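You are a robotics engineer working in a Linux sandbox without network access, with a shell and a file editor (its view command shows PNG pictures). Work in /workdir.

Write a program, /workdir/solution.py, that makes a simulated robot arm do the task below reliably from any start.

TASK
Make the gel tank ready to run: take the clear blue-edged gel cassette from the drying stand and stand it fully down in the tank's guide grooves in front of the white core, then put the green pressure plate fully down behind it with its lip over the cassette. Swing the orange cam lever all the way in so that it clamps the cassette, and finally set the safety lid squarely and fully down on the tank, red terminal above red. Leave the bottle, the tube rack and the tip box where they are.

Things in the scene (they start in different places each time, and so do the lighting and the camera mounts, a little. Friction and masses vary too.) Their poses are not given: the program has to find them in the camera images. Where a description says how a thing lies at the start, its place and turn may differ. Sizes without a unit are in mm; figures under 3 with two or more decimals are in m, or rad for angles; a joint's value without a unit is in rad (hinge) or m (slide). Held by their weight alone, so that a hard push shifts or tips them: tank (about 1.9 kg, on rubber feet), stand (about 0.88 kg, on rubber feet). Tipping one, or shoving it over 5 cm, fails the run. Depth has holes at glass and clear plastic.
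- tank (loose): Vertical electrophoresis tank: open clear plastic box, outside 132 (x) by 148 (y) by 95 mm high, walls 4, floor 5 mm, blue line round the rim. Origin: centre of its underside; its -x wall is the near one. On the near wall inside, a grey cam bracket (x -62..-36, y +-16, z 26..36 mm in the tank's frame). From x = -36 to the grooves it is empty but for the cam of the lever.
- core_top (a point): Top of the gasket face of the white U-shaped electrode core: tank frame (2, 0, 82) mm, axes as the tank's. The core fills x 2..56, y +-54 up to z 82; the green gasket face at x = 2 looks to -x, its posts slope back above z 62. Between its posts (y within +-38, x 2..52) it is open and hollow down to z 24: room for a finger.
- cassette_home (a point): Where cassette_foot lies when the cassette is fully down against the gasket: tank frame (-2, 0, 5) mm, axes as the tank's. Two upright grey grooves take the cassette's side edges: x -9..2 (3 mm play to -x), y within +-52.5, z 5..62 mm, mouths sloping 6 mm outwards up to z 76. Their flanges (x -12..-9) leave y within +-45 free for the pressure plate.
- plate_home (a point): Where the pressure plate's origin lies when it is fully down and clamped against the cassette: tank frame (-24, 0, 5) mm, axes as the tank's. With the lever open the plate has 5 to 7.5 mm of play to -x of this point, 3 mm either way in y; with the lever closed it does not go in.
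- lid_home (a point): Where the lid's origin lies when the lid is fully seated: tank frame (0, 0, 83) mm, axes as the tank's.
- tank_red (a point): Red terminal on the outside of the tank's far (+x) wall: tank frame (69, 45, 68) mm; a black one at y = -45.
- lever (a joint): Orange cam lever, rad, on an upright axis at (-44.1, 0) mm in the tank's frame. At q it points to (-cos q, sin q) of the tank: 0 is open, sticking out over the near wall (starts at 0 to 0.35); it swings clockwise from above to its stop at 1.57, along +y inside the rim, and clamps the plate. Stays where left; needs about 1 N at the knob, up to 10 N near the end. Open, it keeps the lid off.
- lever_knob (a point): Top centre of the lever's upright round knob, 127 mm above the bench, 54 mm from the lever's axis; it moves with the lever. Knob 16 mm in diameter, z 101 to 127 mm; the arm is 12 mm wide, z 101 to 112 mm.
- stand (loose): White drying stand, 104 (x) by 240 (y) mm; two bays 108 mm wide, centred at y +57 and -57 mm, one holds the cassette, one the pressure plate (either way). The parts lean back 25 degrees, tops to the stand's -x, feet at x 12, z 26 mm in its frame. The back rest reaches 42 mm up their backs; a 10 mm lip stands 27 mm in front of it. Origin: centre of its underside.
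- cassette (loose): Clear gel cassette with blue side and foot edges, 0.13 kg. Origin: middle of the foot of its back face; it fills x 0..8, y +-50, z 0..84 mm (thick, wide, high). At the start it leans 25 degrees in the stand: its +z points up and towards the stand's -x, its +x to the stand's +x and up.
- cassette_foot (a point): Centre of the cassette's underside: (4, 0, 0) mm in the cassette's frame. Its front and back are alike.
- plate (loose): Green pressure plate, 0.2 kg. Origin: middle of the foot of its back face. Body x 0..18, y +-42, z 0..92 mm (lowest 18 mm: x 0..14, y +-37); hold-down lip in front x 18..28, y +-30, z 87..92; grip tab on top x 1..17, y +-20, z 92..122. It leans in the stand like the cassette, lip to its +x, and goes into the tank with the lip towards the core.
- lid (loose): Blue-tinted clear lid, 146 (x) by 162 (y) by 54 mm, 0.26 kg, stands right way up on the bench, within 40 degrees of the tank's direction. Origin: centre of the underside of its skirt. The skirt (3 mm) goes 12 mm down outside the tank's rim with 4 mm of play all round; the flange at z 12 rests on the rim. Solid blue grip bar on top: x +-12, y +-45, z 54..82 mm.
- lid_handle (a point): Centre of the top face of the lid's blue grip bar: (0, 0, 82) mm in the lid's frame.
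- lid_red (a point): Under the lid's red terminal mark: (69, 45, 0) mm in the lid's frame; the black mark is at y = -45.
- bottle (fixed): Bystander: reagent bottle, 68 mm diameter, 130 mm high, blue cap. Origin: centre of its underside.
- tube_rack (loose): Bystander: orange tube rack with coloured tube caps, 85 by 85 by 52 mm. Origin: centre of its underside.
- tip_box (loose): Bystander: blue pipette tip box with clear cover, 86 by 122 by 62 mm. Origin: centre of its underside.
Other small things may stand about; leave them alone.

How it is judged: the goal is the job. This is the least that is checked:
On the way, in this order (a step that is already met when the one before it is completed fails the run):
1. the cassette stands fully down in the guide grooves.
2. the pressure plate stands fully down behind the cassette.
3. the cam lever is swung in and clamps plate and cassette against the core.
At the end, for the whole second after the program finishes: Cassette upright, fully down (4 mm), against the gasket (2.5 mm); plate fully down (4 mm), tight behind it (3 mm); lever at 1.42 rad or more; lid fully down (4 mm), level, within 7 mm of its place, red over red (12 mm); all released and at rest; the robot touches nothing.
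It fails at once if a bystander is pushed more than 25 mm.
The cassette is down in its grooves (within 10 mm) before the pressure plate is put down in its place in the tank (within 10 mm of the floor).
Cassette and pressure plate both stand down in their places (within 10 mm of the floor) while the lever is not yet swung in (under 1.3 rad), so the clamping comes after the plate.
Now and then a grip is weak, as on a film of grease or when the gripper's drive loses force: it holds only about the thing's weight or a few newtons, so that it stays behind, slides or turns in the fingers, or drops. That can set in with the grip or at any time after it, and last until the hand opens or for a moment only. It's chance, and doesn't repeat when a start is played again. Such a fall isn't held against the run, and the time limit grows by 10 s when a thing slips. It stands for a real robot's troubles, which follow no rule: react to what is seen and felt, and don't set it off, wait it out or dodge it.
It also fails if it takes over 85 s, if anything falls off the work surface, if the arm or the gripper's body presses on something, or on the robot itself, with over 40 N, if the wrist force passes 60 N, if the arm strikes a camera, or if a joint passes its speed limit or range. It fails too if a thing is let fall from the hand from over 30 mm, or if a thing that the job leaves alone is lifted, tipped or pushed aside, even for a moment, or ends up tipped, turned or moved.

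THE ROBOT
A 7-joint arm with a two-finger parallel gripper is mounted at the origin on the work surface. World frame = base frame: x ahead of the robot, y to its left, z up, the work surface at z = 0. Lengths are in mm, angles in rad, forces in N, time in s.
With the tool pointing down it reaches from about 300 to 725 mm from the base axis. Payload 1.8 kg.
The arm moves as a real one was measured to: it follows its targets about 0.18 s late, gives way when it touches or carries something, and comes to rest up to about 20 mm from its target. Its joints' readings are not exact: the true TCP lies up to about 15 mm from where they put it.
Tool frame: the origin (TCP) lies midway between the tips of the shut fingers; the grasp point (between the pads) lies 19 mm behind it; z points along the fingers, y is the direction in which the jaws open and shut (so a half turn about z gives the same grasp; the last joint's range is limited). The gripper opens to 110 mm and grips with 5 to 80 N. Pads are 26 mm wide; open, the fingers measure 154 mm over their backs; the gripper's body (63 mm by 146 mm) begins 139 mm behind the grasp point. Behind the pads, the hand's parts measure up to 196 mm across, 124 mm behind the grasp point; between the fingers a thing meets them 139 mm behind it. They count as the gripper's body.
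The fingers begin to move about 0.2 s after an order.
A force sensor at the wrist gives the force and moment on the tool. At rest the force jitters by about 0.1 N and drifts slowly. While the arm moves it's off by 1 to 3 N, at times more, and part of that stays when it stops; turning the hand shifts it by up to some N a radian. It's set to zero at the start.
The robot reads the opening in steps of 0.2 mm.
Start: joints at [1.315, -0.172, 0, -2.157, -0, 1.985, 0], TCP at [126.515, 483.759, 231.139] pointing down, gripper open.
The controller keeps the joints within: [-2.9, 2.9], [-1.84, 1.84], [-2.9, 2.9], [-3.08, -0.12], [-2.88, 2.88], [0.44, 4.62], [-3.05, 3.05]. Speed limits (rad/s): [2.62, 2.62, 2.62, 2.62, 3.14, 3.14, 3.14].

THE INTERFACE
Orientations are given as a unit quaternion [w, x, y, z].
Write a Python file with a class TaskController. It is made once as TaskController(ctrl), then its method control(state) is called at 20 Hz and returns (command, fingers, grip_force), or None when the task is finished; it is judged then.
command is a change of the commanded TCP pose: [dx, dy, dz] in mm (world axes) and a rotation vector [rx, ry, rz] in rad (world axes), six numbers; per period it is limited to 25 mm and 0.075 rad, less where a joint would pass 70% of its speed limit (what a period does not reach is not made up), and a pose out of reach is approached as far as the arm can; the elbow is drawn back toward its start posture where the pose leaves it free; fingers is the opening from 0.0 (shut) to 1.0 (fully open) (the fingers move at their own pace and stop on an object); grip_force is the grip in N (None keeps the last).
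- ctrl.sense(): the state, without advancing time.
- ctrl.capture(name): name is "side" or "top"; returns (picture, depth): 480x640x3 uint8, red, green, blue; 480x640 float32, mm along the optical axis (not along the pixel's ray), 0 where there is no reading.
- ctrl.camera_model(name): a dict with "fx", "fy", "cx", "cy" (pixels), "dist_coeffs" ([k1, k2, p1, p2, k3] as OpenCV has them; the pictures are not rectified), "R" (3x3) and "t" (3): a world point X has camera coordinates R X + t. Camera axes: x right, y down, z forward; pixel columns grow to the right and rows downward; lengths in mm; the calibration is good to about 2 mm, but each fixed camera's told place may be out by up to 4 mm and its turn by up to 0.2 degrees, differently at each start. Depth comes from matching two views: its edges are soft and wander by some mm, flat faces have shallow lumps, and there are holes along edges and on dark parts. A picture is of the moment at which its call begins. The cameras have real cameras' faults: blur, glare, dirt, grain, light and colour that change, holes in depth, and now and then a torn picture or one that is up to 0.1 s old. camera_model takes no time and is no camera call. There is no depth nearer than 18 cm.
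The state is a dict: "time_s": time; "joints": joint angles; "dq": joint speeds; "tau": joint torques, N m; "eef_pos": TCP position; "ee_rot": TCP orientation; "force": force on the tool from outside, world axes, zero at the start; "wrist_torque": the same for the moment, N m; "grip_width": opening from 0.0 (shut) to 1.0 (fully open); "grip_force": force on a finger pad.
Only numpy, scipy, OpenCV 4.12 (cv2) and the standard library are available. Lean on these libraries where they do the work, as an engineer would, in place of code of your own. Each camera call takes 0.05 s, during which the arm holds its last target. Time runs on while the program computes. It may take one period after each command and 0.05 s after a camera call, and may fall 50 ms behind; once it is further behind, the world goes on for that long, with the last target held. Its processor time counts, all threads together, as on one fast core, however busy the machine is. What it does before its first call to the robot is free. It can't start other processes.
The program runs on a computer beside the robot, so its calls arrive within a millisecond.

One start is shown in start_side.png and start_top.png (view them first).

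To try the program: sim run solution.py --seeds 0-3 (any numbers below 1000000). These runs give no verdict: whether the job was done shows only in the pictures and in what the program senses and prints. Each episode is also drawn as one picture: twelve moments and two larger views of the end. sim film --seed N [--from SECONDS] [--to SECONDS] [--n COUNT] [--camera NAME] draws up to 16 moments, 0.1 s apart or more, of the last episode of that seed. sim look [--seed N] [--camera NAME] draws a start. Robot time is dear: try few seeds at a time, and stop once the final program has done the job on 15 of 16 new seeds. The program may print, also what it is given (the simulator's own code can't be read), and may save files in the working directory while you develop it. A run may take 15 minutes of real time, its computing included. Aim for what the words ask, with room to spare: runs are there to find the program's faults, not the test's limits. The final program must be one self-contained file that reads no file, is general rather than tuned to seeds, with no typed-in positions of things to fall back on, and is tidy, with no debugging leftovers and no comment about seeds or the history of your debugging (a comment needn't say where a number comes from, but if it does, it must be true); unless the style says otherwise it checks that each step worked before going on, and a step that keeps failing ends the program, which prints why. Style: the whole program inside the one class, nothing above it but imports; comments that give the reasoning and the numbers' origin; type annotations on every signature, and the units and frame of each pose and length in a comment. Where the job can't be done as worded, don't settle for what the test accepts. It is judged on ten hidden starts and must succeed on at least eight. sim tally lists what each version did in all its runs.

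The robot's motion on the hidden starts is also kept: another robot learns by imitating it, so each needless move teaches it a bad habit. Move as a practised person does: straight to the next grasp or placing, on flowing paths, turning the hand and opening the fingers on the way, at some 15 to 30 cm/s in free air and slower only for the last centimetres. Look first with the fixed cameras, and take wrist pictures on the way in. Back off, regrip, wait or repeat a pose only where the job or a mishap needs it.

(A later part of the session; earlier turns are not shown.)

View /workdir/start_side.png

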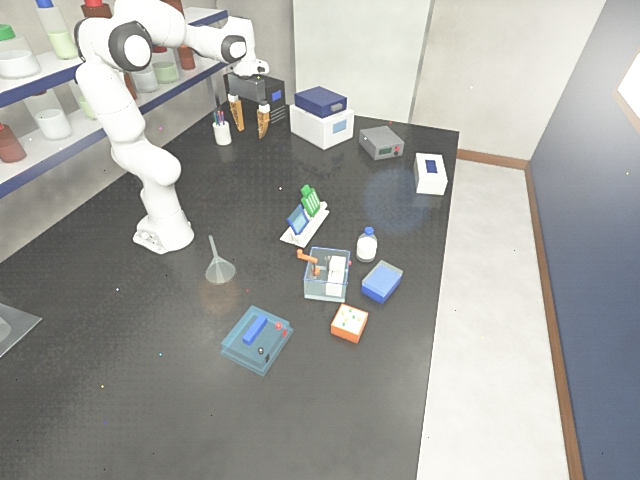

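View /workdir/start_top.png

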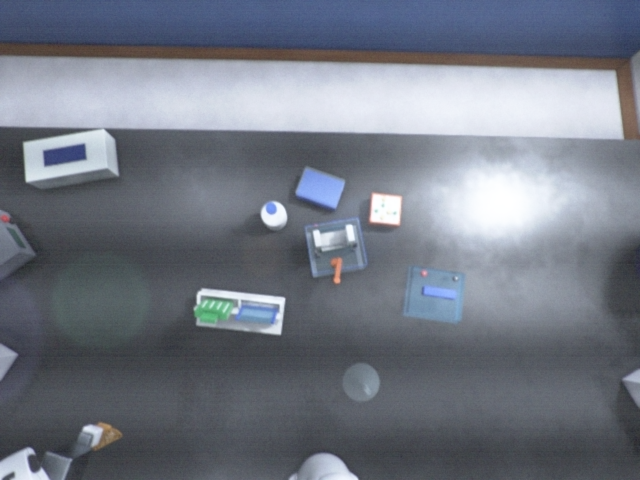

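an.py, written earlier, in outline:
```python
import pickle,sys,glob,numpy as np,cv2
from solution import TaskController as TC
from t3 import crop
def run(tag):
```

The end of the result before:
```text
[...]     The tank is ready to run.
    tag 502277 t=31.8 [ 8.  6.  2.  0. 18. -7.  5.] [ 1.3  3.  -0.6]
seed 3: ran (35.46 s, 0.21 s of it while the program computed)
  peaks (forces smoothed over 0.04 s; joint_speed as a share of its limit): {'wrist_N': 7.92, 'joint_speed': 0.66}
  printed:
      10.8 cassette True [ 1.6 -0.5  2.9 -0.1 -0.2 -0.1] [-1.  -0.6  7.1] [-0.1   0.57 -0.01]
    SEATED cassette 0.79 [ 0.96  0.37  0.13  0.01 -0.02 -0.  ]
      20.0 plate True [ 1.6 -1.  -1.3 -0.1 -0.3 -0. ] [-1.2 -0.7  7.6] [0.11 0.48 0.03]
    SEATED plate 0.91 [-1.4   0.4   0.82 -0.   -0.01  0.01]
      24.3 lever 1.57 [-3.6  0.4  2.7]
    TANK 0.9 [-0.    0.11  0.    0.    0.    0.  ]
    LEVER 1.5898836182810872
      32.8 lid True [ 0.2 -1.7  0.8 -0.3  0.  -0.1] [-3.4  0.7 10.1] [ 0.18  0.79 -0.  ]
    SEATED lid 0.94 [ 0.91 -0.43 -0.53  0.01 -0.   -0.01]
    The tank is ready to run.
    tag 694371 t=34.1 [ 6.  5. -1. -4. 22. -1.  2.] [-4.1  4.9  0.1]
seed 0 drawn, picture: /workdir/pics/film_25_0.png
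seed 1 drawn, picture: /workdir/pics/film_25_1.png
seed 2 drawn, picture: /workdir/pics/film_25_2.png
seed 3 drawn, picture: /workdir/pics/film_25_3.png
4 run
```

```bash
cd /workdir; cat > pl.py <<'E'
from an import *
def plot(T,curves,h=130,w=1900):
    im=np.full((h,w,3),255,np.uint8)
    for s in range(0,int(T[-1]),2): x=int((s-T[0])/(T[-1]-T[0])*w); cv2.line(im,(x,0),(x,h),(225,225,225)); cv2.putText(im,str(s),(x,10),0,.35,(0,0,0))
    for y,col in curves:
        p=np.c_[(T-T[0])/(T[-1]-T[0])*w,h/2-y*h/2]; cv2.polylines(im,[(p*16).astype(np.int32)],False,col,1,cv2.LINE_AA,4)
    cv2.line(im,(0,h//2),(w,h//2),(150,150,150)); cv2.line(im,(0,0),(w,0),(0,0,0)); return im
ims=[]
for tag in sys.argv[1:]:
    d,t=run(tag); L=d['log']; T=np.array([l['st']['time_s'] for l in L]); P=np.array([l['st']['eef_pos'] for l in L]); E=np.array([l['error'] for l in L]); F=np.array([l['st']['force'] for l in L]); DQ=np.array([l['st']['dq'] for l in L])
    V=np.gradient(P,T,axis=0); C=[(0,0,255),(0,160,0),(255,0,0)]; W=np.array([l['st']['grip_width'] for l in L])
    ims+=[plot(T,[(V[:,j]/330,C[j]) for j in range(3)]+[(W,(0,0,0))],220),plot(T,[(E[:,j]/12,C[j]) for j in range(3)]),plot(T,[(F[:,j]/10,C[j]) for j in range(3)]),plot(T,[(DQ[:,j]/2,c) for j,c in zip((0,2,4,6),C+[(0,0,0)])])]
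    print(tag,abs(DQ).max(0),T[abs(DQ).argmax(0)],'q',np.min([l['st']['joints'] for l in L],0),np.max([l['st']['joints'] for l in L],0),'cpu',max(l['cpu'] for l in L[1:]))
cv2.imwrite('b.png',np.vstack(ims))
E
python3 pl.py 486377 694371 502277; python3 an.py 502277 tr | head -32|cut -c1-150; python3 an.py 502277 im 1 9.5 1
```

View /workdir/b.png

View /workdir/a.png

```text
486377 [0.7 0.8 0.8 0.7 0.6 0.6 1.2] [ 4.5  1.3  4.3  1.3  2.8  3.7 24.8] q [-0.5 -1.3 -1.9 -2.9 -0.9  1.8 -1.9] [ 1.3  0.4  0.3 -1.7  0.5  2.7  2.3] cpu 0.0362077489999999
694371 [1.6 0.7 1.7 0.7 1.2 0.8 1.2] [ 4.3  1.3  4.3  1.3  4.2 17.1  4.1] q [-0.3 -1.  -2.2 -2.8 -0.7  2.  -2. ] [ 1.6  0.3  0.3 -1.8  0.3  2.8  1.9] cpu 0.024563219000000025
502277 [0.8 0.7 0.7 0.8 1.3 0.8 1.2] [ 6.1  1.3  7.   7.3  4.6  7.  21.5] q [-0.4 -0.9 -1.2 -2.8 -0.7  2.  -2.2] [ 1.3  0.3  0.3 -1.9  0.5  3.   2.4] cpu 0.043075819999999876
0.15 side fingers 0.95 2.3 [-0.9 -2.3 -0.5  3.3 -1.6  2.2  1.3] [0.  0.5 0.4 0.  0.  0. ] [0. 0. 0.]
3.69 side fingers 1.00 1.0 [ 1.4 -0.   1.1  0.6  0.1  1.3  0. ] [ 0.9 -0.  -0.6  0.   0.   0. ] [0. 0. 0.]
3.89 top fingers nan 0.0 [0. 0. 0. 0. 0. 0. 0.] [0. 0. 0. 0. 0. 0.] [0. 0. 0.]
4.09 side fingers 1.00 0.6 [-0.1  0.1 -0.   0.7  0.4  0.6  0.1] [ 0.2 -0.5 -0.4  0.   0.   0. ] [0. 0. 0.]
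5.89 side fingers 1.00 0.4 [-0.2  0.4 -0.2 -0.6  0.4  0.9 -0. ] [-0.  -0.1  0.1  0.5  0.  -0. ] [0.  0.8 0. ]
5.89 side cassette 1.00 3.0 [ 0.3 -0.3  0.1 -2.5 -0.2 -1.   0.1] [-0.2  1.1 -0.8 -2.3 -0.1 -1.7] [ 0.5 -7.5  0.8]
6.09 top fingers nan 0.0 [0. 0. 0. 0. 0. 0. 0.] [0. 0. 0. 0. 0. 0.] [0. 0. 0.]
6.09 top cassette 1.00 1.4 [ 0.3  0.7 -0.1 -0.6  0.1 -0.1  0.1] [-0.1  0.4 -0.1 -0.1 -0.  -0.2] [0.7 6.  0.5]
7.34 side fingers nan 0.0 [0. 0. 0. 0. 0. 0. 0.] [0. 0. 0. 0. 0. 0.] [0. 0. 0.]
7.34 side cassette 0.93 18.4 [ 0.5 -1.8  0.4 -1.1 -3.4 -2.3  0.5] [-0.3 -0.2 -0.1 -1.9  0.   0.5] [-0.7  0.3 -1.8]
7.34 side cassette 1.00 12.7 [ 0.4 -2.1  0.3 -0.7 -2.4 -2.2  0.2] [-0.4 -0.1 -0.2 -6.5 -0.   2.3] [-1.2 -0.  -1.6]
7.34 side cassette 1.00 12.6 [ 0.4 -2.1  0.3 -0.7 -2.4 -2.2  0.2] [-0.4 -0.1 -0.2 -6.5 -0.   2.1] [-1.1  0.7 -1.5]
7.34 side cassette 0.93 12.9 [ 0.4 -2.1  0.3 -0.7 -2.4 -2.2  0.1] [-0.4 -0.1 -0.2 -6.5 -0.   1.8] [-1.2  6.1 -1.7]
7.34 side cassette 1.00 12.6 [ 0.4 -2.1  0.3 -0.7 -2.4 -2.2  0.2] [-0.4 -0.1 -0.2 -6.5 -0.   2.5] [-1.1  0.4 -1.5]
7.54 side fingers 1.00 0.4 [-0.   0.1 -0.   0.2  0.5  0.2 -0.2] [ 0.   0.2 -0.  -0.2 -0.  -0.1] [ 0.1 -0.8 -0.1]
7.54 side cassette 0.87 3.3 [-0.1  0.3 -0.1  0.2  0.5  0.9 -0.3] [ 0.  -0.   0.   2.4  0.  -2. ] [ -0.4 -10.5  -0.3]
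7.74 side fingers 1.00 0.5 [ 0.  -0.2 -0.   0.1  0.3  0.  -0.2] [-0.1  0.1  0.1 -0.1 -0.   0.3] [ 0.1 -0.4 -0. ]
7.74 side cassette 0.92 1.2 [-0.1 -0.  -0.1  0.   0.   0.4  0.1] [-0.   0.  -0.   0.9  0.  -0.4] [-0.3  7.1  0.9]
12.44 side fingers 0.96 24.0 [ 0.2 -0.8 -0.5 -0.1  1.7 -2.7  0.7] [ 1.   2.2  1.6 -1.   0.   1.4] [-0.6  0.3 -1.3]
12.64 top fingers 0.65 8.5 [ 1.   0.2  0.1  0.   0.4 -1.6 -1.1] [ 0.6  1.1 -0.8 -0.9  0.1 -0.9] [-0.6  1.1  0.5]
12.84 side fingers 0.93 1.0 [ 0.1  0.1 -0.  -0.1  1.1 -1.   1.4] [ 0.8  0.2  0.4 -0.2 -0.   0.1] [-0.3 -0.1 -0.9]
14.59 side fingers 1.00 0.7 [-0.2 -0.   0.  -0.   0.9 -0.6  1.2] [ 0.4 -0.1  0.1 -0.3  0.  -0.1] [0.  0.1 0. ]
14.59 side plate 0.90 1.2 [-0.   0.1  0.  -0.   0.1 -0.1  0.1] [-0.   0.2 -0.1  0.3 -0.  -0.2] [-0.1 -3.3  0.7]
14.79 top fingers nan 0.0 [0. 0. 0. 0. 0. 0. 0.] [0. 0. 0. 0. 0. 0.] [0. 0. 0.]
14.79 top plate 1.00 3.6 [ 0.   0.3  0.  -0.   0.6 -0.8  0.3] [ 0.   0.4 -0.2 -0.1 -0.  -0. ] [ 2.3 -9.5  2.4]
16.54 side fingers 1.00 0.3 [ 0.1 -0.2 -0.1  0.1  0.2 -0.  -0. ] [-0.2  0.   0.1 -0.  -0.   0.2] [ 0.  -0.3 -0. ]
16.54 side plate 1.00 0.9 [-0.1  0.4 -0.  -0.  -0.   0.5  0.1] [ 0.   0.3 -0.1  0.4 -0.  -0.2] [-0.6 -1.6  0.5]
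16.74 side fingers 1.00 0.3 [ 0.  -0.1 -0.   0.1  0.2  0.1 -0.1] [-0.2  0.1  0.1 -0.  -0.   0.2] [ 0.  -0.2 -0.1]
16.74 side plate 0.93 0.6 [-0.   0.  -0.  -0.  -0.1  0.1 -0. ] [ 0.   0.  -0.   0.1 -0.  -0. ] [-0.2 -0.5 -0.3]
16.94 side fingers 1.00 0.3 [-0.   0.  -0.1  0.1  0.2 -0.   0.1] [-0.1  0.1  0.3  0.   0.   0.3] [-0.  -0.  -0.2]
16.94 side plate 0.87 0.7 [-0.   0.1 -0.  -0.   0.   0.1  0. ] [ 0.   0.1 -0.1  0.2 -0.   0. ] [-0.2 -1.9  0.3]
24.94 side fingers 1.00 0.6 [ 0.1  0.5  0.2 -0.1  0.3 -0.   0.4] [-0.2 -0.3 -0.   0.2  0.  -0.2] [-0.1  0.5 -0.2]
```

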